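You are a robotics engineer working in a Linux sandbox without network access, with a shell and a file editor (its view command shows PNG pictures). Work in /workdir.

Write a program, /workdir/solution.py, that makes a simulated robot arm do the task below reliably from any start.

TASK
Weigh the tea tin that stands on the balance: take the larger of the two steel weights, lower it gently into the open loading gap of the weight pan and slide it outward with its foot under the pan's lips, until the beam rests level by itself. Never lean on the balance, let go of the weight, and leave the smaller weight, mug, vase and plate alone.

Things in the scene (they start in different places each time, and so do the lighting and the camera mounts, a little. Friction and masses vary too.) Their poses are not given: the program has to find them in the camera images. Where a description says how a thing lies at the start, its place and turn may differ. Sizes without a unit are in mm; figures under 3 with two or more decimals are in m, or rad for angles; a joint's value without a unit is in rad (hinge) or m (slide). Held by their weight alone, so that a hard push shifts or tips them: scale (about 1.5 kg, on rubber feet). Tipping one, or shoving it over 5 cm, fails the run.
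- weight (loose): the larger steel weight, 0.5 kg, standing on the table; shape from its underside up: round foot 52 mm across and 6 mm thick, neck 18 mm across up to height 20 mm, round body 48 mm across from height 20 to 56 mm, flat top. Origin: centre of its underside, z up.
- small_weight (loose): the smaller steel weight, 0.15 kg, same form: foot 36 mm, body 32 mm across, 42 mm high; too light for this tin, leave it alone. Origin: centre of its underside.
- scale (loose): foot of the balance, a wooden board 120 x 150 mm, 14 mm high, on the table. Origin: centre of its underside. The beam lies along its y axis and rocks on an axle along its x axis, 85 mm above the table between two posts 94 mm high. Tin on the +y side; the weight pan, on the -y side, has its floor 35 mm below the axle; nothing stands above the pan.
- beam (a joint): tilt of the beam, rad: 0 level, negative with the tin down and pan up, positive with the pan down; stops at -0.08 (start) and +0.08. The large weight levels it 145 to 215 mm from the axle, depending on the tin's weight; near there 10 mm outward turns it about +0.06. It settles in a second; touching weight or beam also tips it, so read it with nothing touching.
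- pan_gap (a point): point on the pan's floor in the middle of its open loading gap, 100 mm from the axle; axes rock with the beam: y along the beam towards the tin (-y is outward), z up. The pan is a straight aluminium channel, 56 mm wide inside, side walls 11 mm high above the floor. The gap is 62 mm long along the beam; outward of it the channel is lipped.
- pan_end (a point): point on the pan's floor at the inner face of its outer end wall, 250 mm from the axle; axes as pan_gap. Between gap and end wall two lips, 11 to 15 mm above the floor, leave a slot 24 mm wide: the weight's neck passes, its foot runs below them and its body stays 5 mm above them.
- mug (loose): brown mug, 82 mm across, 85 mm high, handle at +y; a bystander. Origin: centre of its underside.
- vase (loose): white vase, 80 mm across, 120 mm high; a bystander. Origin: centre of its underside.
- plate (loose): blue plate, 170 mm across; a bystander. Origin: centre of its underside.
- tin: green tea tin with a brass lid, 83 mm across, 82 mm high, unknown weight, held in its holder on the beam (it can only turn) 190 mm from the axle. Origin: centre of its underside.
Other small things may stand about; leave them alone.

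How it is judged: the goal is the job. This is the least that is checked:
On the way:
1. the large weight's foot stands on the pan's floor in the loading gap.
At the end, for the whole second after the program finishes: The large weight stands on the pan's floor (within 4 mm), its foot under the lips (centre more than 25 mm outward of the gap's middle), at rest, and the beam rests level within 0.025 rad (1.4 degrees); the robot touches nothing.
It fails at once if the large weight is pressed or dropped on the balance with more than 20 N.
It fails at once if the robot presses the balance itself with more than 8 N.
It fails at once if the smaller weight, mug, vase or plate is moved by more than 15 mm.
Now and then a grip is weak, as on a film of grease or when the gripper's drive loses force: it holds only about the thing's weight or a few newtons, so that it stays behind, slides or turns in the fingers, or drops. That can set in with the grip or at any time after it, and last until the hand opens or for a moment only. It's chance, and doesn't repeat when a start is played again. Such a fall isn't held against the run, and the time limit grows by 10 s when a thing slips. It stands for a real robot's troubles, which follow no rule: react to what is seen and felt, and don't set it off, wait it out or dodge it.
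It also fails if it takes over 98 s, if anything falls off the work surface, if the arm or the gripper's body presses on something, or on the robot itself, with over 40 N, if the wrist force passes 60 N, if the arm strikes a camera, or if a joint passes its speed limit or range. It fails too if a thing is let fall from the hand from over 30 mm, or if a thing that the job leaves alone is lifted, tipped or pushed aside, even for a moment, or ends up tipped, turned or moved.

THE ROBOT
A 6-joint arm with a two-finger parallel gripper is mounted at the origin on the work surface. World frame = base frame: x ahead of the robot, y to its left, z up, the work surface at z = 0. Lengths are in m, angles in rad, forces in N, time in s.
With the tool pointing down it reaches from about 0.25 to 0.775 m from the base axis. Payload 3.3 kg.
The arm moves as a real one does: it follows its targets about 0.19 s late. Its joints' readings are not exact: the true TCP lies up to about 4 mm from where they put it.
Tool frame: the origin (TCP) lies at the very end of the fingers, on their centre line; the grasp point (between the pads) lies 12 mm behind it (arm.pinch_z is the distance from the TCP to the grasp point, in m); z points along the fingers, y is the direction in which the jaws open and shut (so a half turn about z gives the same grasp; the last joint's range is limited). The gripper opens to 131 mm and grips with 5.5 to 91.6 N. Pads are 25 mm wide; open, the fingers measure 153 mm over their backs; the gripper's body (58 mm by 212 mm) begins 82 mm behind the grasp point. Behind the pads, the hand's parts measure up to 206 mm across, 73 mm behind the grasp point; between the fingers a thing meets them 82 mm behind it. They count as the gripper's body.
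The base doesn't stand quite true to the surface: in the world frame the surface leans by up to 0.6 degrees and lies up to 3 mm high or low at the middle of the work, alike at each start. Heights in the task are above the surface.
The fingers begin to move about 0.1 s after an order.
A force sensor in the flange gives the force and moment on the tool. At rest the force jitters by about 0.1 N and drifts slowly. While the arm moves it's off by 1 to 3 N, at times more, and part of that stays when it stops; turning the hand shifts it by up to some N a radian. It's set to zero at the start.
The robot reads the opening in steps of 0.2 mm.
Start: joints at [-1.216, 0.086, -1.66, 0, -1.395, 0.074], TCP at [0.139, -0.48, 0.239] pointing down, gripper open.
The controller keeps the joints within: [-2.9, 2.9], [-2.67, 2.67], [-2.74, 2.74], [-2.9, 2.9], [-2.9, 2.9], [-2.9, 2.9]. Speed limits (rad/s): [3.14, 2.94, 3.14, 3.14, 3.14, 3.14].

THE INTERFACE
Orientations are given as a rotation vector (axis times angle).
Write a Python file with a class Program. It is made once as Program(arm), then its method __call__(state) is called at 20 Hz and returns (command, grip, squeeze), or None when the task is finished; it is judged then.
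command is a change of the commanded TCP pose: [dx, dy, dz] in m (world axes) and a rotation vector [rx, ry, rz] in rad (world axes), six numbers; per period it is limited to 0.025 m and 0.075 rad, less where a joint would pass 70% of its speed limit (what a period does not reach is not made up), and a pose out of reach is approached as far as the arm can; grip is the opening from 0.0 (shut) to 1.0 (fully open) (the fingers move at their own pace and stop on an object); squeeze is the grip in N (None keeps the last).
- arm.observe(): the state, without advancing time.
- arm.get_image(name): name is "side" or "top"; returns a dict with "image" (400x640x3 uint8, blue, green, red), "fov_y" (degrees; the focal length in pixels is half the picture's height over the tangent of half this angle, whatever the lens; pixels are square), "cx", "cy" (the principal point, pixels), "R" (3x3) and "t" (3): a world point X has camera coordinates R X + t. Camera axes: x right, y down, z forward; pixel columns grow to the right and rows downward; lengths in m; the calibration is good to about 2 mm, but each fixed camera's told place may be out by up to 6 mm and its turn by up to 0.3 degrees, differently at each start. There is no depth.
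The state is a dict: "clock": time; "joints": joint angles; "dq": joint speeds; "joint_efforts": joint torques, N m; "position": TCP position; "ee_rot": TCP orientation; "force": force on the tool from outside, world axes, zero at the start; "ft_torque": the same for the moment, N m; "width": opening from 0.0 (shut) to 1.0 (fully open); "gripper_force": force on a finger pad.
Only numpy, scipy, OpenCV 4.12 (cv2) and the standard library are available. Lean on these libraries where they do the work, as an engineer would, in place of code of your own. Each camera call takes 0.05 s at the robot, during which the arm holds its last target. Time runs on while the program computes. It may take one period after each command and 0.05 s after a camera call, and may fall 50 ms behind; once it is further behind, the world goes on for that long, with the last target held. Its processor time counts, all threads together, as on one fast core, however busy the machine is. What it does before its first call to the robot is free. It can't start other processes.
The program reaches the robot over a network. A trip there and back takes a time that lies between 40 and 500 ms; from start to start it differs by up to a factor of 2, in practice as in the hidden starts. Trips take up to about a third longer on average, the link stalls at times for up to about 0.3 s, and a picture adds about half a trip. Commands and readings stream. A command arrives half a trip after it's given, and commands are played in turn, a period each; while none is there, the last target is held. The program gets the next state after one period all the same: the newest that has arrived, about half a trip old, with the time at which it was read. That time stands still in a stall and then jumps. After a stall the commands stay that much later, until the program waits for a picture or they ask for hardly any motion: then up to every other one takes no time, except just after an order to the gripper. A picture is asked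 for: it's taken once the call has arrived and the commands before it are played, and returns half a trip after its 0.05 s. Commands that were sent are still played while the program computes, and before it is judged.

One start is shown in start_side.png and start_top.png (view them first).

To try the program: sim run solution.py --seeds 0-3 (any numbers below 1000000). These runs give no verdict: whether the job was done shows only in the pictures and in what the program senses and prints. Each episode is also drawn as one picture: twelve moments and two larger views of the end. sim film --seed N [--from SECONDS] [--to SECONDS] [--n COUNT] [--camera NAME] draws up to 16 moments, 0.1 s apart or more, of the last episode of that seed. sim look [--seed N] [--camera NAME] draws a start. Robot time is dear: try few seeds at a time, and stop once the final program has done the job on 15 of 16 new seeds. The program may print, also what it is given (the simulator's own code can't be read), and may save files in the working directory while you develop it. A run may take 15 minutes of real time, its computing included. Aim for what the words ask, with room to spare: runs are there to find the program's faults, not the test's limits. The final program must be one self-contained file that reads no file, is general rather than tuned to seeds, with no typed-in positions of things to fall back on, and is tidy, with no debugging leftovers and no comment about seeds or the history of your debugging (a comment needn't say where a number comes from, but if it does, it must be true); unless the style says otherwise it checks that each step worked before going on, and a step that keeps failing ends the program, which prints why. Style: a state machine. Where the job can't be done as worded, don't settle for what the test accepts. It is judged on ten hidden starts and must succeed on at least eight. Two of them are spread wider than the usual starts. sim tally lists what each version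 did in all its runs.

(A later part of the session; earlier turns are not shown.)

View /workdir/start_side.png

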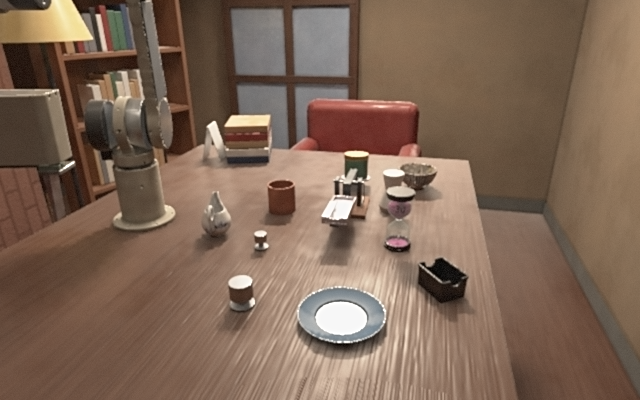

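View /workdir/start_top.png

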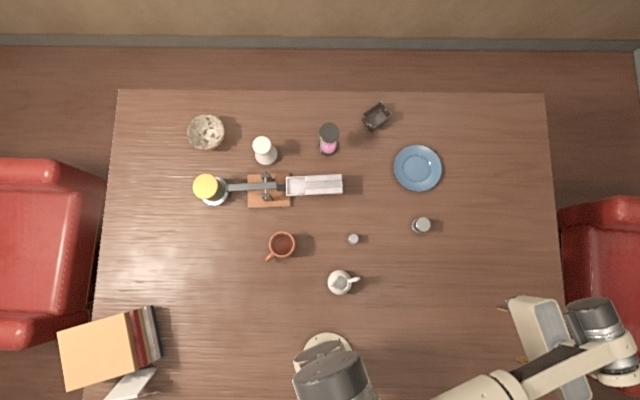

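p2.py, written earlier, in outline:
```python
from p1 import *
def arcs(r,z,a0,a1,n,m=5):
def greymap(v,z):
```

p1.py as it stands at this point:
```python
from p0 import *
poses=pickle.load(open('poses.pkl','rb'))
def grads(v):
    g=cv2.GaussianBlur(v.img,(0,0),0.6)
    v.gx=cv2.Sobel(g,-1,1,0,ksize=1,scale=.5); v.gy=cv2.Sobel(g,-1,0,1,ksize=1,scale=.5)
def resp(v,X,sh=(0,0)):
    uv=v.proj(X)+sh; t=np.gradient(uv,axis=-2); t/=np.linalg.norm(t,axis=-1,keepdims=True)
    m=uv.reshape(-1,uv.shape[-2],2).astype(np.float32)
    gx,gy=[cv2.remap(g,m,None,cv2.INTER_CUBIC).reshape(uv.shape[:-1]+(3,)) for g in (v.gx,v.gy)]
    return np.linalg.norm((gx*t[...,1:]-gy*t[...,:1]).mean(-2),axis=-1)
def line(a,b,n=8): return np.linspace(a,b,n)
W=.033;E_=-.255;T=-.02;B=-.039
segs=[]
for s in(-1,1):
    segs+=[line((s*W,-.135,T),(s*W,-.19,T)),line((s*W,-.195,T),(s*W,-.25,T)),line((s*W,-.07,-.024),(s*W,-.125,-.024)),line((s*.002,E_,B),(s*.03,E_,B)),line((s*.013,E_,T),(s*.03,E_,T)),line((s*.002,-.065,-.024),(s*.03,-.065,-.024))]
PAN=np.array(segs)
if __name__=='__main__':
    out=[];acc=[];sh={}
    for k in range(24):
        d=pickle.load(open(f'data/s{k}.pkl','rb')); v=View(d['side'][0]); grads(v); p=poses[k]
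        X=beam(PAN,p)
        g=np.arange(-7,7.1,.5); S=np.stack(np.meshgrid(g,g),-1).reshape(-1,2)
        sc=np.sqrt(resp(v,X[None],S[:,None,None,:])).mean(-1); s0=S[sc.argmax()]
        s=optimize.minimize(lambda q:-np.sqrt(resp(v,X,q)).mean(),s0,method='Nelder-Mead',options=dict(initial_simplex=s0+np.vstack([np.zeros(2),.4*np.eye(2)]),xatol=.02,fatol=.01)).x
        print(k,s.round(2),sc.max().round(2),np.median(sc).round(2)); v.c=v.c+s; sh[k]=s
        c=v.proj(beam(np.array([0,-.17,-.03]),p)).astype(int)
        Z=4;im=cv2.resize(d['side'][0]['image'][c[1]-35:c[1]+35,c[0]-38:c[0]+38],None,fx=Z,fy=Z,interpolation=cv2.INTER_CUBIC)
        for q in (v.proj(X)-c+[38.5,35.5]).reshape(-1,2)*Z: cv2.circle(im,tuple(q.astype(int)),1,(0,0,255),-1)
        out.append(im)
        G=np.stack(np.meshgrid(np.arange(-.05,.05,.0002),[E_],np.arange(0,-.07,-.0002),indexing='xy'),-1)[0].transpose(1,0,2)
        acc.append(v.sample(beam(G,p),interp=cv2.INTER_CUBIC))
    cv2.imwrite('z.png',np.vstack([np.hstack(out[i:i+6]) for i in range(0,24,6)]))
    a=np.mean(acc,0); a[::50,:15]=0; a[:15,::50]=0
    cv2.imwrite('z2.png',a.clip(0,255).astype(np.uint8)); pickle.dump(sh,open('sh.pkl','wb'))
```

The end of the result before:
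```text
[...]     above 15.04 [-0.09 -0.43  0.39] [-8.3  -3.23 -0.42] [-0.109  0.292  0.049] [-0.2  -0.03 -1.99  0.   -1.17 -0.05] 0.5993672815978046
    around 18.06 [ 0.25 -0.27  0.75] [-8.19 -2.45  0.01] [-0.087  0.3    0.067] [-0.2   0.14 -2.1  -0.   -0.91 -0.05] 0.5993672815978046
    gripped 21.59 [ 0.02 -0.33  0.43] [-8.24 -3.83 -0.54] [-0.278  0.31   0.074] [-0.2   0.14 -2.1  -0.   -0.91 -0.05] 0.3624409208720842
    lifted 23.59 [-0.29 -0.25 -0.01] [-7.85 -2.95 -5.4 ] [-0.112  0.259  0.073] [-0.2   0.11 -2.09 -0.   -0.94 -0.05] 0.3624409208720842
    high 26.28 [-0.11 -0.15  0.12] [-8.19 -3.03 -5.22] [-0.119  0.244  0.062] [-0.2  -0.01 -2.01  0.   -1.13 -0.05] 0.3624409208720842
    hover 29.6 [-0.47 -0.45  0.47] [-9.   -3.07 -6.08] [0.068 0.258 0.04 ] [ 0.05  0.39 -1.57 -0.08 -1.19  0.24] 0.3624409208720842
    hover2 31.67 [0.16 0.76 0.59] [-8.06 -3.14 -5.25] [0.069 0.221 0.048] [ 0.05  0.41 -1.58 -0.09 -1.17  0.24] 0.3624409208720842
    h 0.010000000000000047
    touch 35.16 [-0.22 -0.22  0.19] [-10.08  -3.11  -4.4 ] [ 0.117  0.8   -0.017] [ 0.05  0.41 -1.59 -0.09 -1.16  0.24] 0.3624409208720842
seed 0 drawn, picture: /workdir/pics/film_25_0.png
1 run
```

```bash
cd /workdir; python3 -c "import matplotlib; print(matplotlib.__version__)"; cp data/exp.pkl data/exp0.pkl; cat > v.py <<'E'
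from p1 import *
log,pics,(p,w)=pickle.load(open('data/exp0.pkl','rb'))
for cam,Z in (('side',4),('top',4)):
    L=[]
    for n in list(pics)[1:]:
        v=View(pics[n][cam]); st=pics[n]['st']; c=v.proj(st['position']).astype(int)
        im=cv2.resize(pics[n][cam]['image'][c[1]-65:c[1]+45,c[0]-55:c[0]+55],None,fx=Z,fy=Z,interpolation=cv2.INTER_CUBIC)
        R=Rot.from_rotvec(st['ee_rot']); h=st['width']*.131/2
        X=R.apply([[sx*.0125,sy*(h+t),z] for sx in(-1,1) for sy in(-1,1) for t in (0,.011) for z in (0,-.04)])+st['position']
        for q in (v.proj(X)-c+[55.5,65.5])*Z: cv2.circle(im,tuple(q.astype(int)),1,(0,255,0),-1)
        cv2.putText(im,n,(5,20),0,.7,(255,255,255),2); L.append(im)
    L+=[L[0]*0]*(12-len(L))
    cv2.imwrite(f'z{cam}.png',np.vstack([np.hstack(L[i:i+4]) for i in (0,4,8)]))
for l in log:
    if l['tag'] in('pinch',) and l['clock']<21 or l['tag'] in ('lower','touch'): print(l['tag'],'%.2f'%l['clock'],'%.1f %.1f'%(l['g']*131,l['width']*131),'%.1f'%l['gripper_force'],(l['position']*1e3).round(1),'%.1f'%(l['cmd'][2]*1e3),l['force'].round(2),l['ft_torque'].round(3))
E
python3 v.py
```

View /workdir/zside.png

View /workdir/ztop.png

View /workdir/pics/film_25_0.png

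```text
pinch 18.78 78.6 78.5 0.0 [ 410.  -120.1   28.4] 28.0 [-8.23 -2.69  0.11] [-0.104  0.278  0.066]
pinch 18.84 77.7 78.5 0.0 [ 410.  -120.1   28.4] 28.0 [-8.35 -2.87 -0.17] [-0.12   0.292  0.054]
pinch 18.89 76.8 78.5 0.0 [ 410.  -120.1   28.4] 28.0 [-8.11 -2.78  0.16] [-0.103  0.266  0.062]
pinch 18.93 75.8 78.5 0.0 [ 410.  -120.1   28.4] 28.0 [-8.29 -2.89  0.06] [-0.095  0.297  0.061]
pinch 18.98 74.9 78.5 0.0 [ 410.  -120.1   28.4] 28.0 [-8.13 -2.92 -0.04] [-0.103  0.287  0.063]
pinch 19.04 74.0 78.5 0.0 [ 410.  -120.1   28.4] 28.0 [-8.26 -2.93 -0.08] [-0.093  0.288  0.053]
pinch 19.08 73.1 78.5 0.0 [ 410.  -120.1   28.4] 28.0 [-8.26 -2.85  0.08] [-0.106  0.281  0.064]
pinch 19.13 72.2 78.0 0.0 [ 410.  -120.1   28.4] 28.0 [-8.01 -2.87  0.06] [-0.102  0.291  0.05 ]
pinch 19.19 71.3 77.0 0.0 [ 410.  -120.1   28.4] 28.0 [-8.21 -2.85 -0.04] [-0.103  0.29   0.065]
pinch 19.23 70.3 76.5 0.0 [ 410.  -120.1   28.4] 28.0 [-8.08 -2.94  0.18] [-0.075  0.289  0.047]
pinch 19.29 69.4 75.2 0.0 [ 410.  -120.1   28.4] 28.0 [-8.3  -3.04 -0.08] [-0.092  0.27   0.062]
pinch 19.33 68.5 74.5 0.0 [ 410.  -120.1   28.4] 28.0 [-8.37 -2.82 -0.23] [-0.101  0.279  0.064]
pinch 19.38 67.6 73.5 0.0 [ 410.  -120.1   28.4] 28.0 [-8.29 -2.69  0.16] [-0.1    0.294  0.065]
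pinch 19.43 66.7 72.8 0.0 [ 410.  -120.1   28.4] 28.0 [-8.18 -2.82  0.02] [-0.099  0.295  0.062]
pinch 19.49 65.8 71.5 0.0 [ 410.  -120.1   28.4] 28.0 [-8.04 -3.07  0.03] [-0.101  0.288  0.058]
pinch 19.53 64.8 70.8 0.0 [ 410.  -120.1   28.4] 28.0 [-8.23 -2.86 -0.07] [-0.105  0.286  0.061]
pinch 19.59 63.9 69.6 0.0 [ 410.  -120.1   28.4] 28.0 [-8.23 -2.86 -0.05] [-0.101  0.282  0.06 ]
pinch 19.64 63.0 68.7 0.0 [ 410.  -120.1   28.4] 28.0 [-8.23 -2.67  0.12] [-0.111  0.287  0.055]
pinch 19.68 62.1 68.2 0.0 [ 410.1 -120.1   28.4] 28.0 [-8.18 -2.99 -0.06] [-0.101  0.285  0.053]
pinch 19.73 61.2 67.2 0.0 [ 410.  -120.1   28.4] 28.0 [-8.17 -2.85  0.09] [-0.107  0.28   0.057]
pinch 19.77 60.3 66.3 0.0 [ 410.  -120.1   28.4] 28.0 [-8.3  -2.88  0.03] [-0.096  0.294  0.066]
pinch 19.84 59.3 65.0 0.0 [ 410.  -120.1   28.4] 28.0 [-8.05 -2.7  -0.01] [-0.096  0.281  0.062]
pinch 19.88 58.4 64.5 0.0 [ 410.  -120.1   28.4] 28.0 [-8.18 -2.76  0.11] [-0.095  0.293  0.067]
pinch 19.93 57.5 63.6 0.0 [ 410.  -120.1   28.4] 28.0 [-8.21 -2.65 -0.18] [-0.11   0.283  0.062]
pinch 19.96 56.6 63.0 0.0 [ 410.  -120.1   28.4] 28.0 [-8.15 -2.81  0.17] [-0.087  0.291  0.063]
pinch 20.03 55.7 61.7 0.0 [ 410.  -120.1   28.4] 28.0 [-8.07 -2.92  0.05] [-0.098  0.281  0.068]
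pinch 20.09 54.8 60.6 0.0 [ 410.  -120.1   28.4] 28.0 [-8.15 -2.82  0.08] [-0.094  0.28   0.073]
pinch 20.13 53.8 59.9 0.0 [ 410.  -120.1   28.4] 28.0 [-8.25 -2.8   0.15] [-0.106  0.283  0.061]
pinch 20.18 52.9 58.9 0.0 [ 410.  -120.1   28.4] 28.0 [-7.9  -2.83  0.23] [-0.104  0.289  0.057]
pinch 20.21 52.0 58.4 0.0 [ 410.  -120.1   28.4] 28.0 [-8.14 -2.73 -0.03] [-0.099  0.282  0.052]
pinch 20.28 51.1 57.1 0.0 [ 410.  -120.1   28.4] 28.0 [-8.32 -2.96  0.14] [-0.114  0.283  0.062]
pinch 20.34 50.2 56.0 0.0 [ 410.  -120.1   28.4] 28.0 [-8.02 -2.98  0.13] [-0.089  0.289  0.085]
pinch 20.38 49.3 55.4 0.0 [ 410.  -120.1   28.4] 28.0 [-8.17 -2.92  0.03] [-0.087  0.285  0.067]
pinch 20.44 48.3 54.1 0.0 [ 410.  -120.1   28.4] 28.0 [-7.99 -2.72  0.04] [-0.103  0.29   0.064]
pinch 20.48 47.4 53.4 0.0 [ 410.  -120.1   28.4] 28.0 [-8.11 -2.84 -0.01] [-0.097  0.275  0.063]
pinch 20.54 46.5 52.3 0.0 [ 410.  -120.1   28.4] 28.0 [-8.13 -2.9   0.22] [-0.091  0.282  0.072]
pinch 20.57 45.6 51.7 0.0 [ 410.  -120.1   28.4] 28.0 [-7.97 -2.87  0.05] [-0.1    0.289  0.059]
pinch 20.64 44.7 50.4 0.0 [ 410.  -120.1   28.4] 28.0 [-8.02 -3.08  0.08] [-0.097  0.272  0.04 ]
pinch 20.69 43.8 49.5 1.0 [ 410.  -120.1   28.4] 28.0 [-8.14 -4.63  0.13] [-0.509  0.348  0.087]
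pinch 20.73 42.8 48.8 0.7 [ 410.  -120.2   28.4] 28.0 [-8.47 -4.13 -0.04] [-0.395  0.326  0.069]
pinch 20.79 41.9 47.8 13.8 [ 410.  -120.2   28.4] 28.0 [-8.16 -3.72 -0.46] [-0.248  0.302  0.065]
pinch 20.83 41.0 47.5 30.0 [ 410.  -120.2   28.4] 28.0 [-8.33 -3.8  -0.19] [-0.274  0.309  0.072]
pinch 20.88 40.1 47.5 30.0 [ 410.  -120.2   28.4] 28.0 [-8.34 -3.78 -0.39] [-0.275  0.301  0.066]
pinch 20.93 0.0 47.5 30.0 [ 410.  -120.2   28.4] 28.0 [-8.21 -3.76 -0.65] [-0.28   0.299  0.065]
pinch 20.97 0.0 47.5 30.0 [ 410.  -120.2   28.4] 28.0 [-8.28 -3.73 -0.58] [-0.269  0.313  0.077]
lower 32.48 0.0 47.5 30.0 [585.8 -33.4 104.6] 104.1 [-7.85 -2.95 -4.91] [0.08  0.216 0.04 ]
lower 32.52 0.0 47.5 30.0 [585.8 -33.4 104.6] 103.9 [-7.88 -2.85 -5.14] [0.08  0.22  0.035]
lower 32.55 0.0 47.5 30.0 [585.8 -33.4 104.6] 103.7 [-7.84 -3.04 -5.12] [0.069 0.225 0.041]
lower 32.61 0.0 47.5 30.0 [585.8 -33.4 104.6] 103.5 [-7.8  -2.97 -4.98] [0.082 0.219 0.038]
lower 32.67 0.0 47.5 30.0 [585.8 -33.4 104.6] 103.3 [-7.8  -2.99 -5.09] [0.065 0.227 0.045]
lower 32.72 0.0 47.5 30.0 [585.8 -33.4 104.6] 103.1 [-7.91 -2.96 -5.13] [0.068 0.205 0.031]
lower 32.77 0.0 47.5 30.0 [585.8 -33.4 104.6] 102.9 [-7.65 -3.   -5.12] [0.071 0.223 0.043]
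lower 32.81 0.0 47.5 30.0 [585.8 -33.4 104.5] 102.7 [-7.89 -2.92 -4.81] [0.083 0.227 0.048]
lower 32.88 0.0 47.5 30.0 [585.8 -33.4 104.3] 102.5 [-8.39 -3.21 -5.15] [0.074 0.257 0.041]
lower 32.92 0.0 47.5 30.0 [585.8 -33.4 104.1] 102.3 [-8.5  -3.09 -4.94] [0.078 0.243 0.025]
lower 32.98 0.0 47.5 30.0 [585.8 -33.4 103.8] 102.1 [-8.56 -3.01 -4.62] [0.062 0.262 0.052]
lower 33.02 0.0 47.5 30.0 [585.8 -33.4 103.6] 101.9 [-8.72 -2.95 -4.68] [0.078 0.241 0.025]
lower 33.07 0.0 47.5 30.0 [585.8 -33.4 103.5] 101.7 [-8.5  -2.85 -4.53] [0.095 0.252 0.043]
lower 33.12 0.0 47.5 30.0 [585.8 -33.4 103.3] 101.5 [-8.29 -2.57 -4.38] [0.086 0.239 0.043]
lower 33.16 0.0 47.5 30.0 [585.8 -33.4 103.2] 101.3 [-7.98 -2.52 -4.76] [0.089 0.227 0.05 ]
lower 33.23 0.0 47.5 30.0 [585.8 -33.4 102.9] 101.1 [-7.89 -2.85 -4.77] [0.072 0.224 0.039]
lower 33.27 0.0 47.5 30.0 [585.8 -33.4 102.8] 100.9 [-7.83 -2.94 -4.72] [0.088 0.239 0.033]
lower 33.32 0.0 47.5 30.0 [585.8 -33.4 102.6] 100.7 [-7.84 -2.94 -4.52] [0.09  0.236 0.029]
lower 33.37 0.0 47.5 30.0 [585.8 -33.5 102.4] 100.5 [-7.81 -3.06 -4.56] [0.077 0.219 0.055]
lower 33.42 0.0 47.5 30.0 [585.8 -33.6 102.2] 100.3 [-7.96 -2.92 -4.73] [0.079 0.219 0.038]
lower 33.48 0.0 47.5 30.0 [585.8 -33.7 102. ] 100.1 [-8.03 -2.58 -4.84] [0.076 0.236 0.04 ]
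lower 33.52 0.0 47.5 30.0 [585.8 -33.7 101.8] 99.9 [-8.33 -2.48 -4.95] [0.093 0.241 0.047]
lower 33.58 0.0 47.5 30.0 [585.8 -33.7 101.6] 99.7 [-8.02 -2.56 -5.27] [0.084 0.229 0.046]
lower 33.61 0.0 47.5 30.0 [585.8 -33.7 101.5] 99.5 [-7.92 -2.77 -5.03] [0.079 0.229 0.033]
lower 33.67 0.0 47.5 30.0 [585.8 -33.7 101.3] 99.3 [-7.94 -2.97 -5.03] [0.103 0.241 0.044]
lower 33.72 0.0 47.5 30.0 [585.8 -33.7 101. ] 99.1 [-7.89 -2.65 -5.37] [0.085 0.222 0.034]
lower 33.77 0.0 47.5 30.0 [585.8 -33.7 100.9] 98.9 [-7.81 -2.71 -5.42] [0.092 0.225 0.045]
lower 33.82 0.0 47.5 30.0 [585.7 -33.7 100.6] 98.7 [-7.72 -2.8  -4.91] [0.085 0.231 0.033]
lower 33.88 0.0 47.5 30.0 [585.8 -33.6 100.4] 98.5 [-8.03 -3.1  -4.75] [0.091 0.235 0.032]
lower 33.92 0.0 47.5 30.0 [585.7 -33.6 100.2] 98.3 [-8.2  -3.08 -4.49] [0.068 0.232 0.043]
lower 33.98 0.0 47.5 30.0 [585.8 -33.6 100. ] 98.1 [-8.35 -3.45 -5.09] [0.07  0.244 0.039]
lower 34.02 0.0 47.5 30.0 [585.7 -33.6  99.8] 97.9 [-8.54 -3.45 -4.83] [0.075 0.251 0.045]
lower 34.06 0.0 47.5 30.0 [585.7 -33.6  99.7] 97.7 [-7.89 -3.23 -4.92] [0.052 0.23  0.065]
lower 34.12 0.0 47.5 30.0 [585.7 -33.6  99.4] 97.5 [-8.27 -3.14 -4.84] [0.074 0.243 0.042]
lower 34.17 0.0 47.5 30.0 [585.7 -33.6  99.3] 97.3 [-8.4  -3.17 -5.05] [0.088 0.238 0.048]
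lower 34.22 0.0 47.5 30.0 [585.7 -33.6  99.1] 97.1 [-8.67 -3.14 -5.07] [0.064 0.251 0.041]
lower 34.27 0.0 47.5 30.0 [585.7 -33.6  98.8] 96.9 [-8.38 -3.13 -4.48] [0.084 0.293 0.035]
lower 34.32 0.0 47.5 30.0 [585.7 -33.6  98.7] 96.7 [-8.54 -3.07 -4.71] [0.085 0.356 0.022]
lower 34.37 0.0 47.5 30.0 [585.6 -33.6  98.5] 96.5 [-8.44 -3.26 -3.62] [0.092 0.39  0.008]
lower 34.39 0.0 47.5 30.0 [585.6 -33.6  98.4] 96.3 [-8.98 -2.91 -3.74] [0.148 0.444 0.017]
lower 34.48 0.0 47.5 30.0 [585.5 -33.8  98.1] 96.1 [-9.69 -2.54 -2.24] [0.198 0.614 0.01 ]
touch 34.52 0.0 47.5 30.0 [585.5 -33.8  98. ] 96.1 [-10.19  -2.29  -1.01] [0.188 0.708 0.008]
touch 34.57 0.0 47.5 30.0 [585.5 -33.9  97.9] 96.1 [-10.86  -2.48  -0.38] [ 0.177  0.795 -0.009]
touch 34.62 0.0 47.5 30.0 [585.5 -33.9  97.7] 96.1 [-10.9   -2.41  -2.68] [ 0.165  0.747 -0.01 ]
touch 34.65 0.0 47.5 30.0 [585.5 -33.9  97.5] 96.1 [-9.71 -2.69 -3.79] [ 0.145  0.701 -0.002]
touch 34.72 0.0 47.5 30.0 [585.4 -34.   96.8] 96.1 [-9.86 -2.62 -3.9 ] [0.139 0.666 0.001]
touch 34.77 0.0 47.5 30.0 [585.3 -34.   96.5] 96.1 [-9.69 -2.66 -4.45] [0.129 0.638 0.006]
touch 34.81 0.0 47.5 30.0 [585.3 -34.   96.4] 96.1 [-9.61 -2.82 -4.31] [ 0.132  0.67  -0.005]
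touch 34.88 0.0 47.5 30.0 [585.4 -34.   96.3] 96.1 [-9.98 -2.67 -3.99] [ 0.111  0.713 -0.016]
touch 34.91 0.0 47.5 30.0 [585.4 -34.   96.3] 96.1 [-9.99 -2.94 -4.15] [ 0.104  0.719 -0.002]
touch 34.98 0.0 47.5 30.0 [585.4 -34.   96.3] 96.1 [-10.01  -3.05  -4.35] [ 0.12   0.743 -0.004]
touch 35.01 0.0 47.5 30.0 [585.4 -33.9  96.3] 96.1 [-10.02  -3.    -4.42] [ 0.112  0.761 -0.006]
touch 35.05 0.0 47.5 30.0 [585.4 -34.   96.3] 96.1 [-10.16  -2.96  -4.36] [ 0.106  0.758 -0.013]
touch 35.12 0.0 47.5 30.0 [585.4 -34.   96.3] 96.1 [-9.97 -2.96 -4.32] [ 0.106  0.753 -0.009]
touch 35.16 0.0 47.5 30.0 [585.4 -34.   96.3] 96.1 [-10.08  -3.11  -4.4 ] [ 0.117  0.8   -0.017]
Traceback (most recent call last):
  File "<string>", line 1, in <module>
    import matplotlib; print(matplotlib.__version__)
    ^^^^^^^^^^^^^^^^^
ModuleNotFoundError: No module named 'matplotlib'
```

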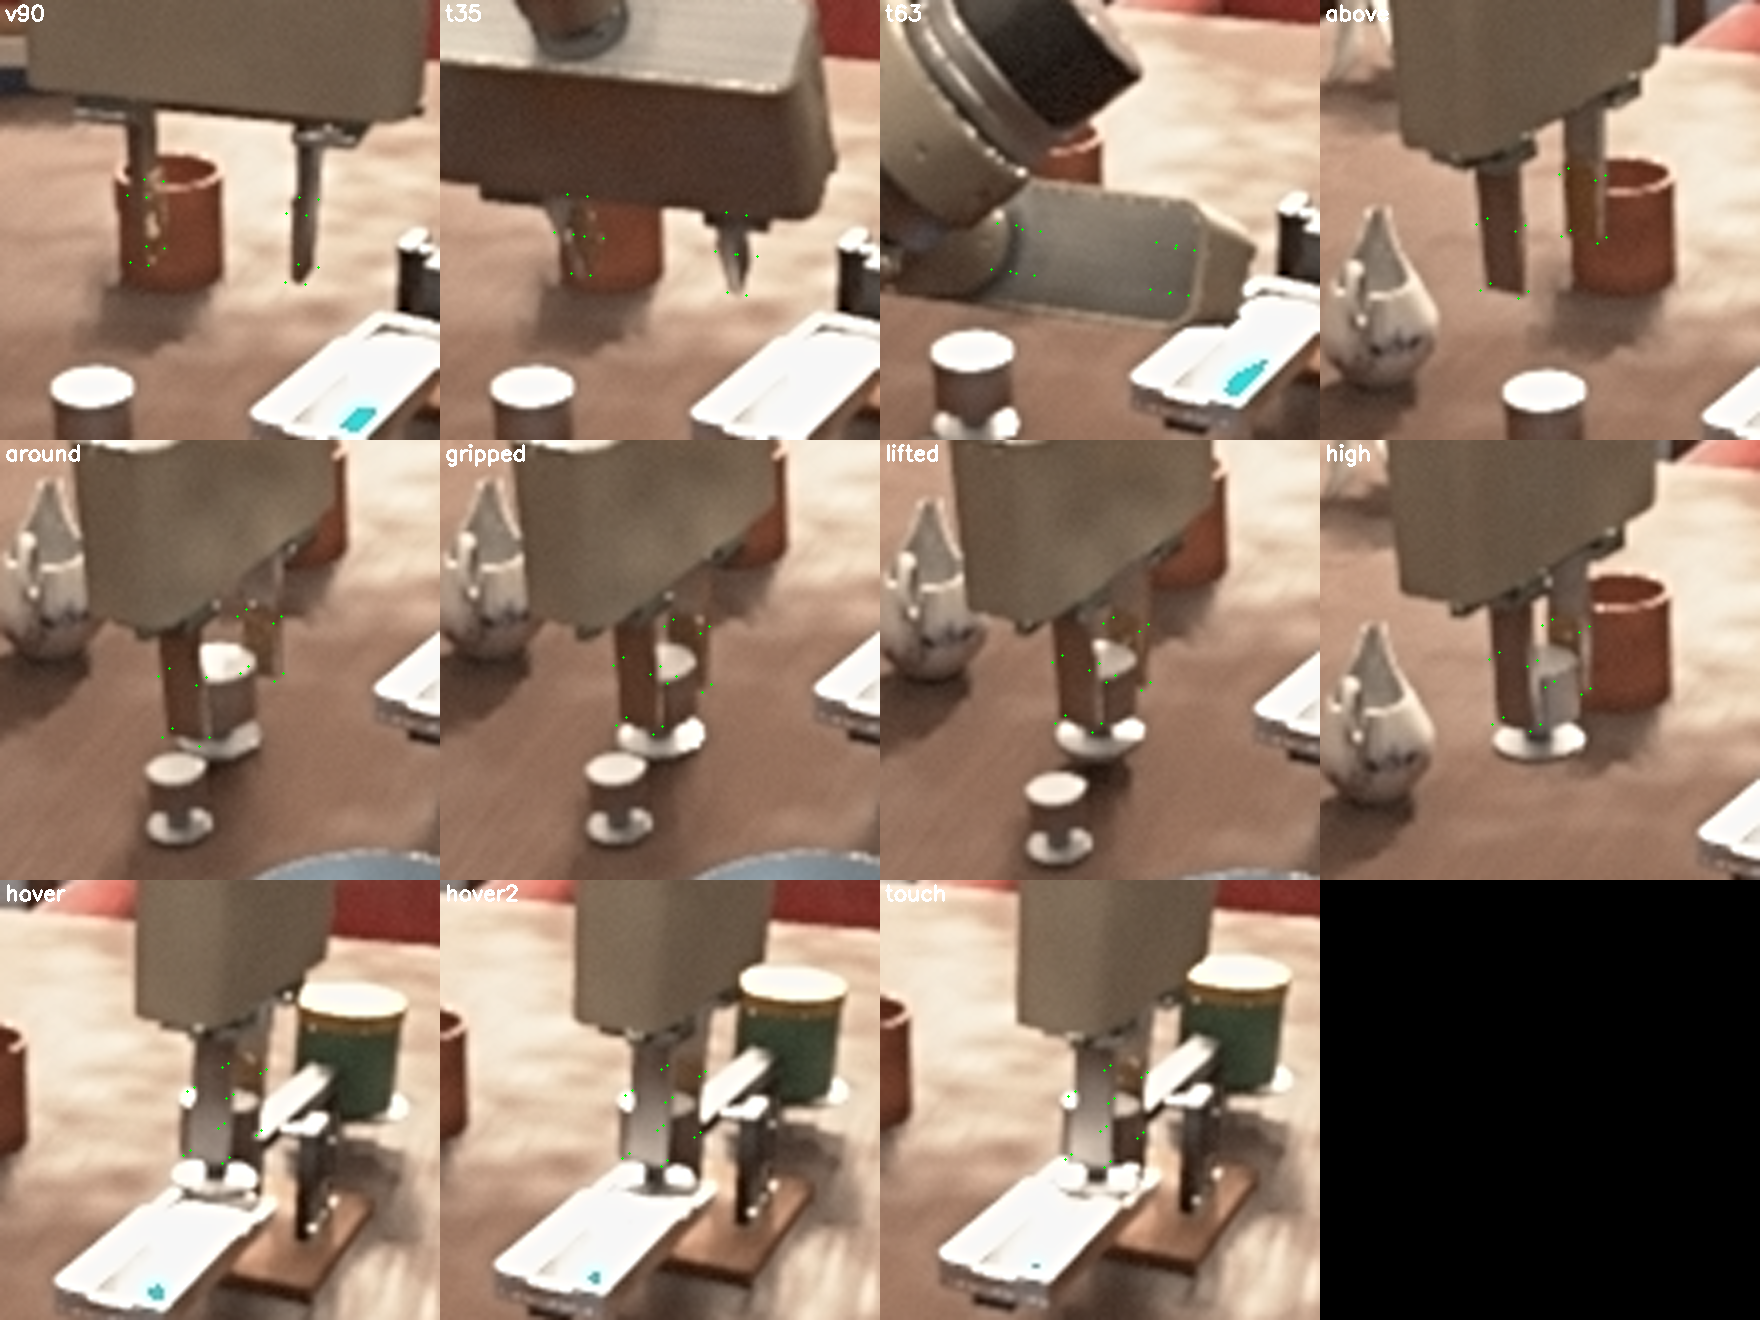

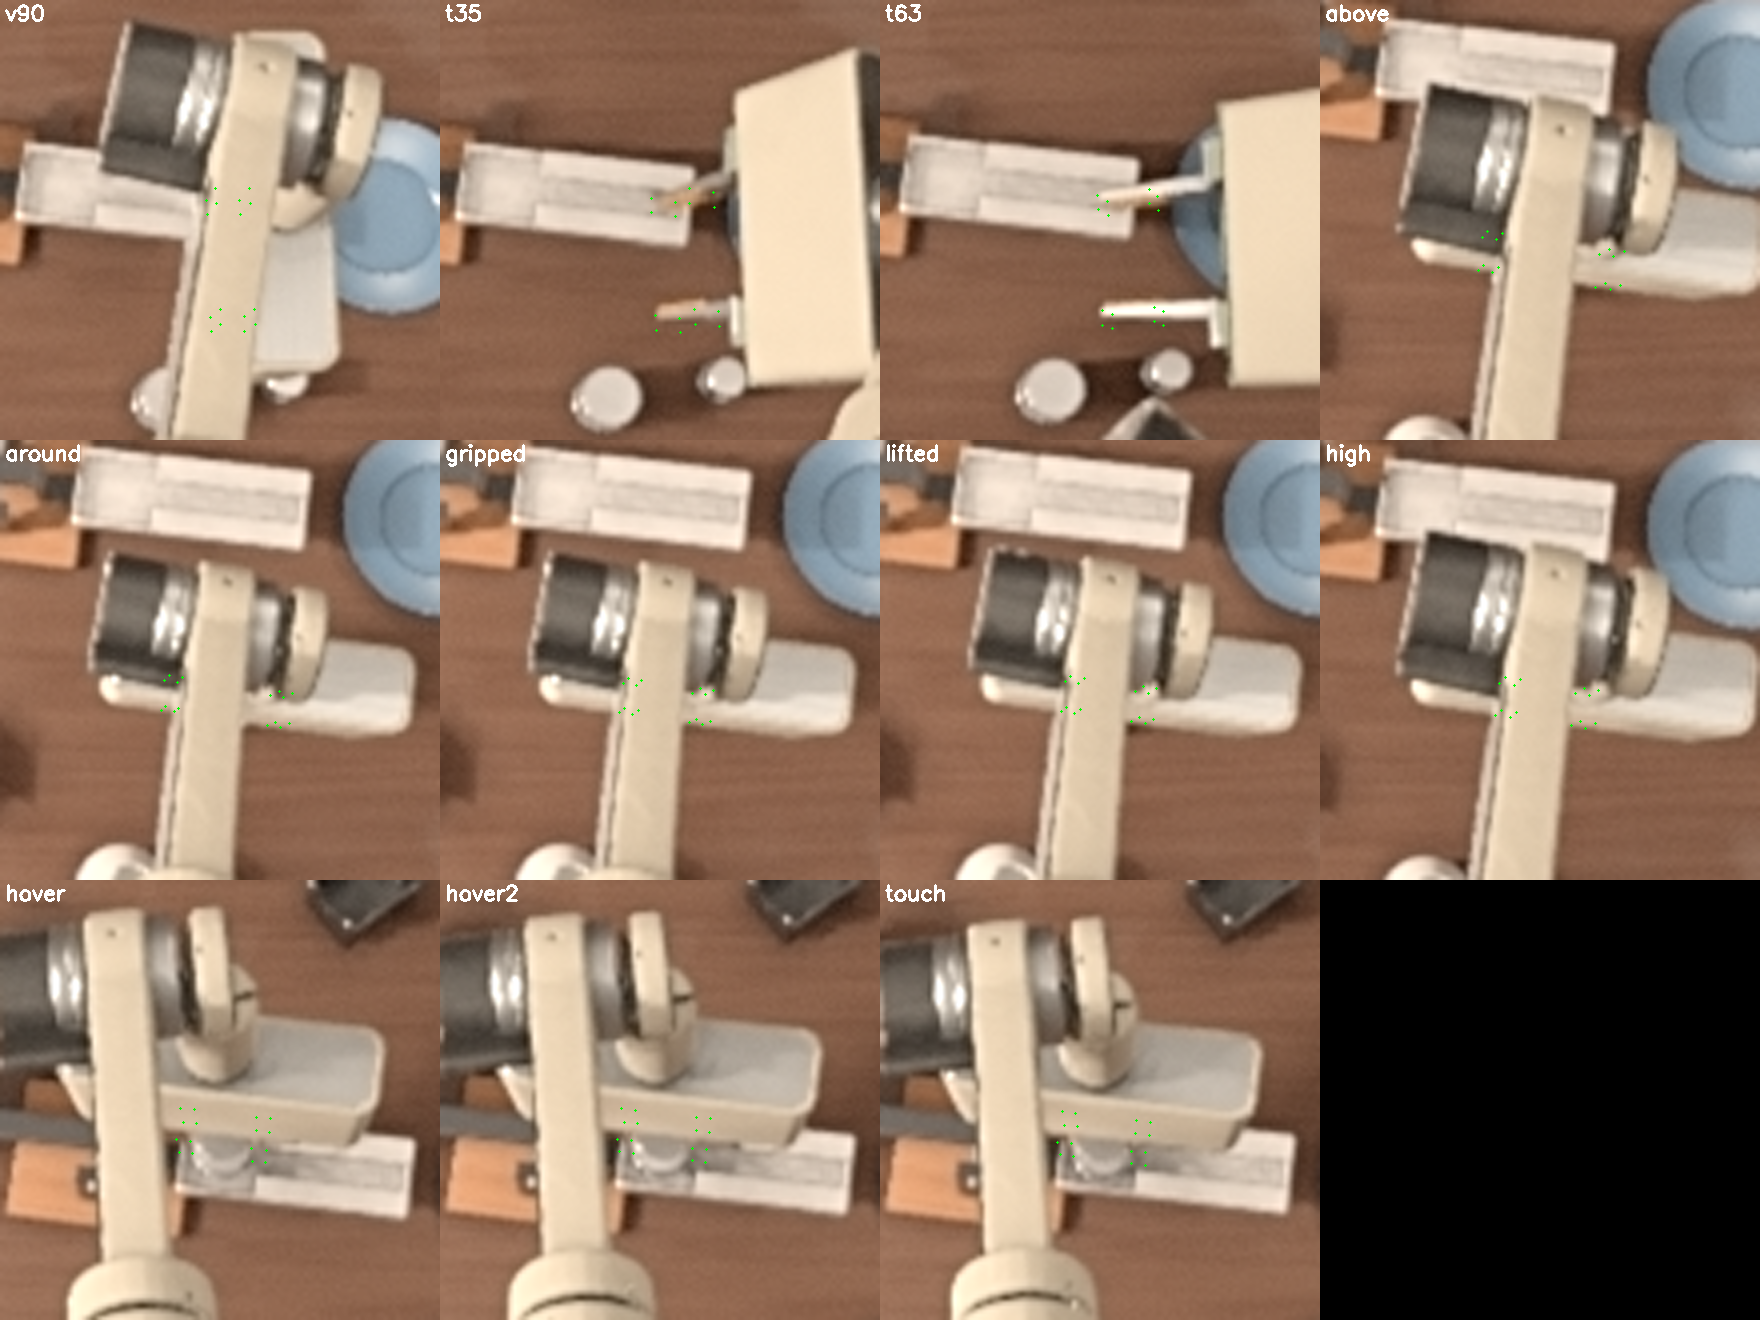

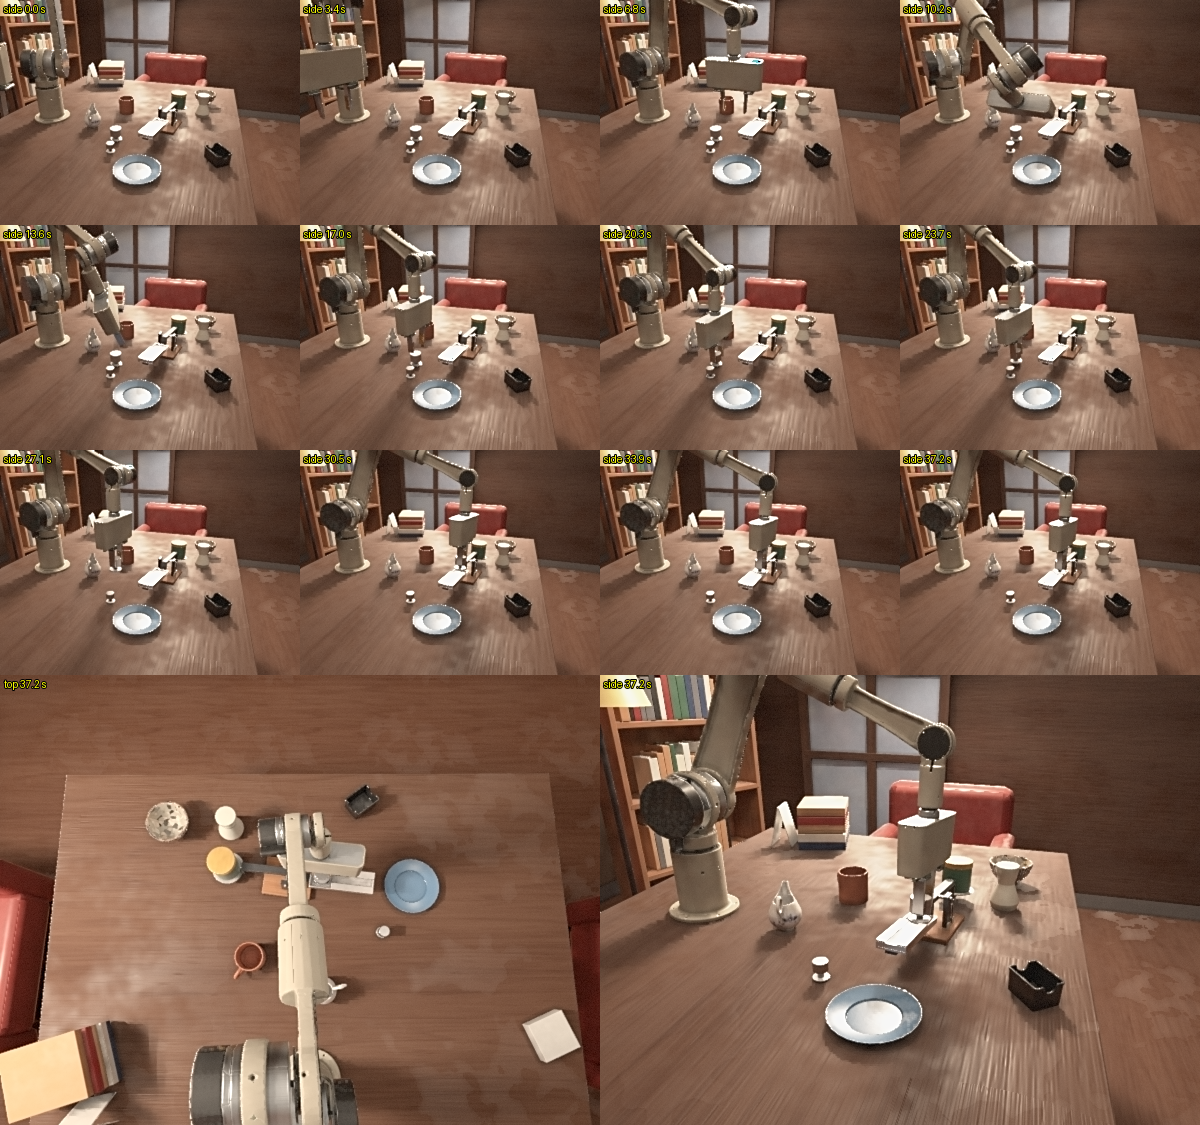

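```bash
cd /workdir; cat > p3.py <<'E'
from p2 import *
W_=pickle.load(open('W.pkl','rb'))
def wmodel(v,c,held=False):
    f=np.arctan2(*(v.eye-c)[1::-1]); h=np.pi/2
    S=[arcs(.026,.006,f-1.25*h,f+1.25*h,6),arcs(.026,0,f-h,f+h,4),arcs(.024,.056,f-2*h,f+2*h,8)]
    for s in (-1,1):
        n=np.array([np.cos(f+s*h),np.sin(f+s*h),0])
        S.append([line(n*.024+[0,0,.023],n*.024+[0,0,.036],5),line(n*.024+[0,0,.039],n*.024+[0,0,.052],5)])
    return np.concatenate(S)
def fit(fn,grid,step):
    sc=fn(grid); s0=grid[sc.argmax()]
    r=optimize.minimize(lambda q:-fn(q[None])[0],s0,method='Nelder-Mead',options=dict(initial_simplex=s0+np.vstack([np.zeros(2),step*np.eye(2)]),xatol=step/20,fatol=.01))
    return r.x,-r.fun,np.median(sc)
g=np.arange(-10,10.1,1); GR=np.stack(np.meshgrid(g,g),-1).reshape(-1,2)
if __name__=='__main__':
    acc=[];res=[]
    for k in range(24):
        d=pickle.load(open(f'data/s{k}.pkl','rb')); v=View(d['side'][0]); grads(v); v.c=v.c+sh[k]; p=poses[k]
        if k in(12,23):
            G=np.stack(np.meshgrid(np.arange(-.06,.06,.002),np.arange(-.29,-.1,.002),[-.085]),-1).reshape(-1,3); C=beam(G,p,0); M=wmodel(v,C.mean(0))[[0,1,2,3,4,5,6,7,8,9,18,20]]
            sc=np.sqrt(resp(v,M[None]+C[:,None,None])).mean(-1); print(k,'under',G[sc.argmax()],sc.max(),np.median(sc)); continue
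        c=W_[k]*[1,1,0]; M=wmodel(v,c)+c; f=np.arctan2(*(v.eye-c)[1::-1]); A=np.array([[-np.sin(f),np.cos(f),0],[0,0,1]])*1e-3
        x,s,m=fit(lambda q:np.sqrt(resp(v,M[None]+(q@A)[:,None,None])).mean(-1),GR,.7); print(k,c[:2].round(2),(c[:2]-beam(np.array([0,-.16,0]),p)[:2]).round(2),x.round(1),round(s,1),round(m,1)); res.append(x)
        G=np.stack(np.meshgrid(np.arange(-40,40,.2),np.arange(85,-25,-.2)),-1); acc.append(v.sample(c+(G+x)@A,interp=cv2.INTER_CUBIC))
    a=np.mean(acc,0).clip(0,255).astype(np.uint8); cv2.imwrite('z.png',a); print(np.mean(res,0),np.std(res,0))
    log,pics,(p,w)=pickle.load(open('data/exp0.pkl','rb'))
    for n in ['gripped','lifted','high','hover','hover2','touch']:
        v=View(pics[n]['side']); grads(v); v.c=v.c+sh[0]; st=pics[n]['st']; R=Rot.from_rotvec(st['ee_rot']); c=st['position']+R.apply([0,0,.028])
        M=wmodel(v,c); T=Rot.from_euler('ZX',[p[2],-.08 if n[:3] in('hov','tou') else 0]); T2=T*Rot.from_euler('Z',-p[2]); M=T2.apply(M.reshape(-1,3)).reshape(M.shape)+c; A=T.apply([[1e-3,0,0],[0,0,1e-3]])
        for sel in (slice(None),slice(0,10)):
            x,s,m=fit(lambda q:np.sqrt(resp(v,M[sel][None]+(q@A)[:,None,None])).mean(-1),GR,.7); print(n,x.round(1),round(s,1),round(m,1),end=' | ')
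        print()
E
python3 p3.py
```

View /workdir/z.png

```text
0 [ 0.41 -0.12] [-0.17 -0.03] [-0.9 -3.4] 7.5 4.1
1 [ 0.43 -0.17] [-0.09 -0.2 ] [ 1.3 -5. ] 5.7 3.1
2 [ 0.53 -0.01] [ 0.08 -0.01] [-2.2  1.1] 7.8 4.5
3 [ 0.5  -0.03] [-0.16 -0.02] [ 1.1 -0.4] 7.6 3.9
4 [0.47 0.05] [-0.11  0.11] [-1.8 -1.9] 7.6 4.4
5 [ 0.43 -0.37] [-0.15 -0.29] [-1.1 -3.5] 5.6 2.8
6 [ 0.38 -0.25] [-0.2  -0.22] [ 2.5 -2.8] 8.0 4.1
7 [ 0.48 -0.13] [ 0.02 -0.22] [-0.3  1.7] 8.7 4.7
8 [ 0.33 -0.29] [-0.24 -0.29] [ 0.1 -1. ] 6.6 3.3
9 [ 0.42 -0.13] [-0.12 -0.  ] [-2.3 -2.7] 5.6 3.1
10 [0.51 0.03] [-0.12  0.19] [-0.8 -3.7] 5.9 3.1
11 [ 0.38 -0.26] [-0.19 -0.16] [-1.1 -2.4] 5.8 3.0
Traceback (most recent call last):
  File "/workdir/p3.py", line 21, in <module>
    sc=np.sqrt(resp(v,M[None]+C[:,None,None])).mean(-1); print(k,'under',G[sc.argmax()],sc.max(),np.median(sc)); continue
               ~~~~^^^^^^^^^^^^^^^^^^^^^^^^^^
  File "/workdir/p1.py", line 9, in resp
    gx,gy=[cv2.remap(g,m,None,cv2.INTER_CUBIC).reshape(uv.shape[:-1]+(3,)) for g in (v.gx,v.gy)]
           ~~~~~~~~~^^^^^^^^^^^^^^^^^^^^^^^^^^
cv2.error: OpenCV(4.12.0) /io/opencv/modules/imgproc/src/imgwarp.cpp:1713: error: (-215:Assertion failed) dst.cols < SHRT_MAX && dst.rows < SHRT_MAX && src.cols < SHRT_MAX && src.rows < SHRT_MAX in function 'remap'
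```

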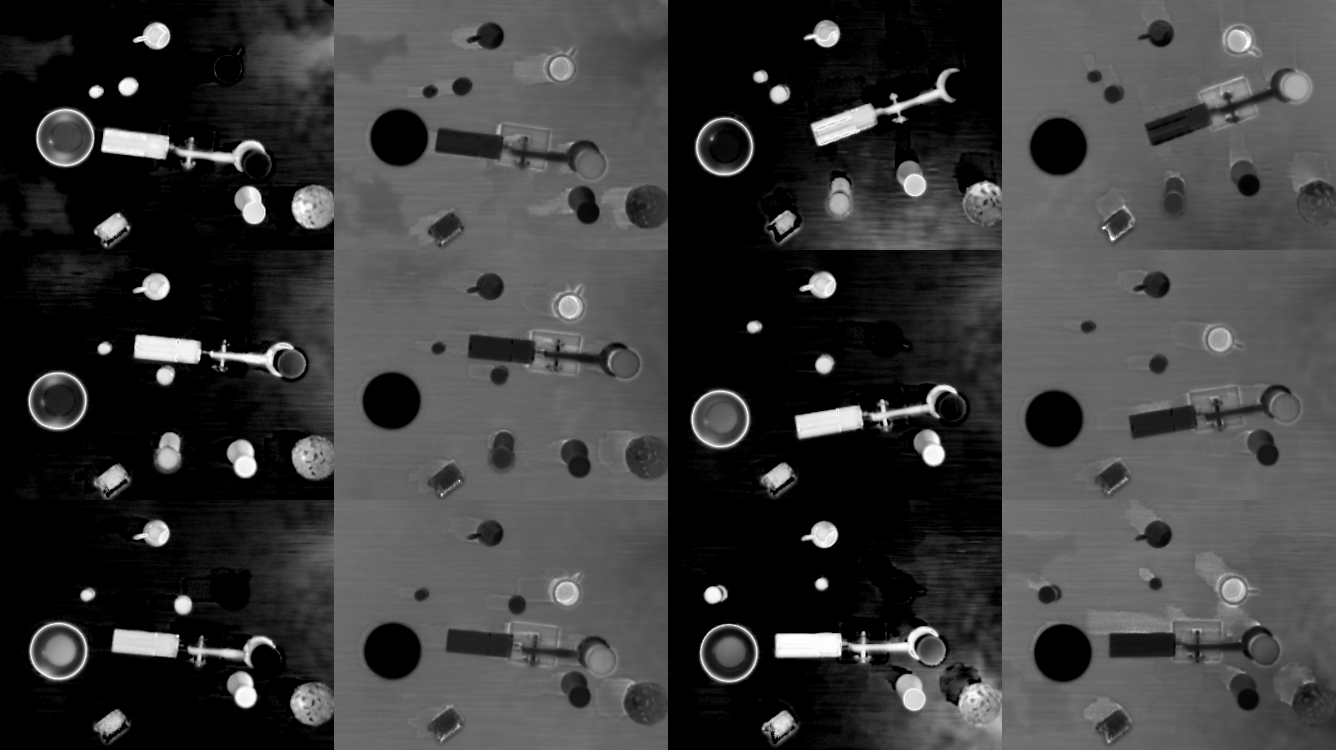

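```bash
cd /workdir; sed -i 's/m=uv.reshape(-1,uv.shape\[-2\],2)/m=uv.reshape(len(uv),-1,2)/' p1.py; python3 p3.py
```

View /workdir/z.png

```text
0 [ 0.41 -0.12] [-0.17 -0.03] [-0.9 -3.4] 7.5 4.1
1 [ 0.43 -0.17] [-0.09 -0.2 ] [ 1.3 -5. ] 5.7 3.1
2 [ 0.53 -0.01] [ 0.08 -0.01] [-2.2  1.1] 7.8 4.5
3 [ 0.5  -0.03] [-0.16 -0.02] [ 1.1 -0.4] 7.6 3.9
4 [0.47 0.05] [-0.11  0.11] [-1.8 -1.9] 7.6 4.4
5 [ 0.43 -0.37] [-0.15 -0.29] [-1.1 -3.5] 5.6 2.8
6 [ 0.38 -0.25] [-0.2  -0.22] [ 2.5 -2.8] 8.0 4.1
7 [ 0.48 -0.13] [ 0.02 -0.22] [-0.3  1.7] 8.7 4.7
8 [ 0.33 -0.29] [-0.24 -0.29] [ 0.1 -1. ] 6.6 3.3
9 [ 0.42 -0.13] [-0.12 -0.  ] [-2.3 -2.7] 5.6 3.1
10 [0.51 0.03] [-0.12  0.19] [-0.8 -3.7] 5.9 3.1
11 [ 0.38 -0.26] [-0.19 -0.16] [-1.1 -2.4] 5.8 3.0
12 under [-0.034 -0.118 -0.085] 4.924728813745357 1.7405098785375301
13 [0.45 0.03] [-0.16  0.13] [-1.1 -4.5] 5.6 3.2
14 [ 0.51 -0.17] [-0.05 -0.22] [-0.9 -2.3] 6.3 3.2
15 [ 0.35 -0.3 ] [-0.17 -0.23] [-1.6 -1.1] 6.3 3.2
16 [ 0.48 -0.  ] [-0.14 -0.  ] [-1.3 -5.6] 4.7 3.1
17 [ 0.39 -0.3 ] [-0.2  -0.28] [-1.3 -4. ] 7.6 3.9
18 [ 0.4  -0.14] [-0.24 -0.04] [-2.3 -3.6] 5.7 3.2
19 [ 0.31 -0.3 ] [-0.26 -0.35] [-5.3 -4.5] 5.1 2.5
20 [ 0.37 -0.34] [-0.26 -0.35] [ 2.8 -1.1] 6.2 2.9
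21 [ 0.47 -0.2 ] [-0.09 -0.11] [-1.  -2.9] 7.5 3.9
22 [ 0.38 -0.3 ] [-0.31 -0.3 ] [ 3.7 -3.8] 6.6 3.3
23 under [-0.044 -0.102 -0.085] 5.992330674912272 2.379201809866988
[-0.62108633 -2.59916999] [1.92172944 1.83221942]
gripped [-1.2 -4. ] 6.7 4.1 | gripped [ 0.1 -2.2] 7.5 4.9 | 
lifted [-0.8 -3.3] 6.6 3.9 | lifted [ 0.1 -1.6] 7.6 4.8 | 
high [-0.6 -5. ] 6.3 3.7 | high [-0.3 -4.7] 7.8 4.5 | 
hover [-1.1 -6.1] 7.1 4.8 | hover [-0.9 -6.4] 7.3 5.0 | 
hover2 [-1.8 -5.2] 5.5 4.5 | hover2 [-1.  -4.2] 6.0 4.5 | 
touch [ 6.4 -6.4] 5.6 4.3 | touch [ 5.1 -7.2] 5.4 4.0 |
```

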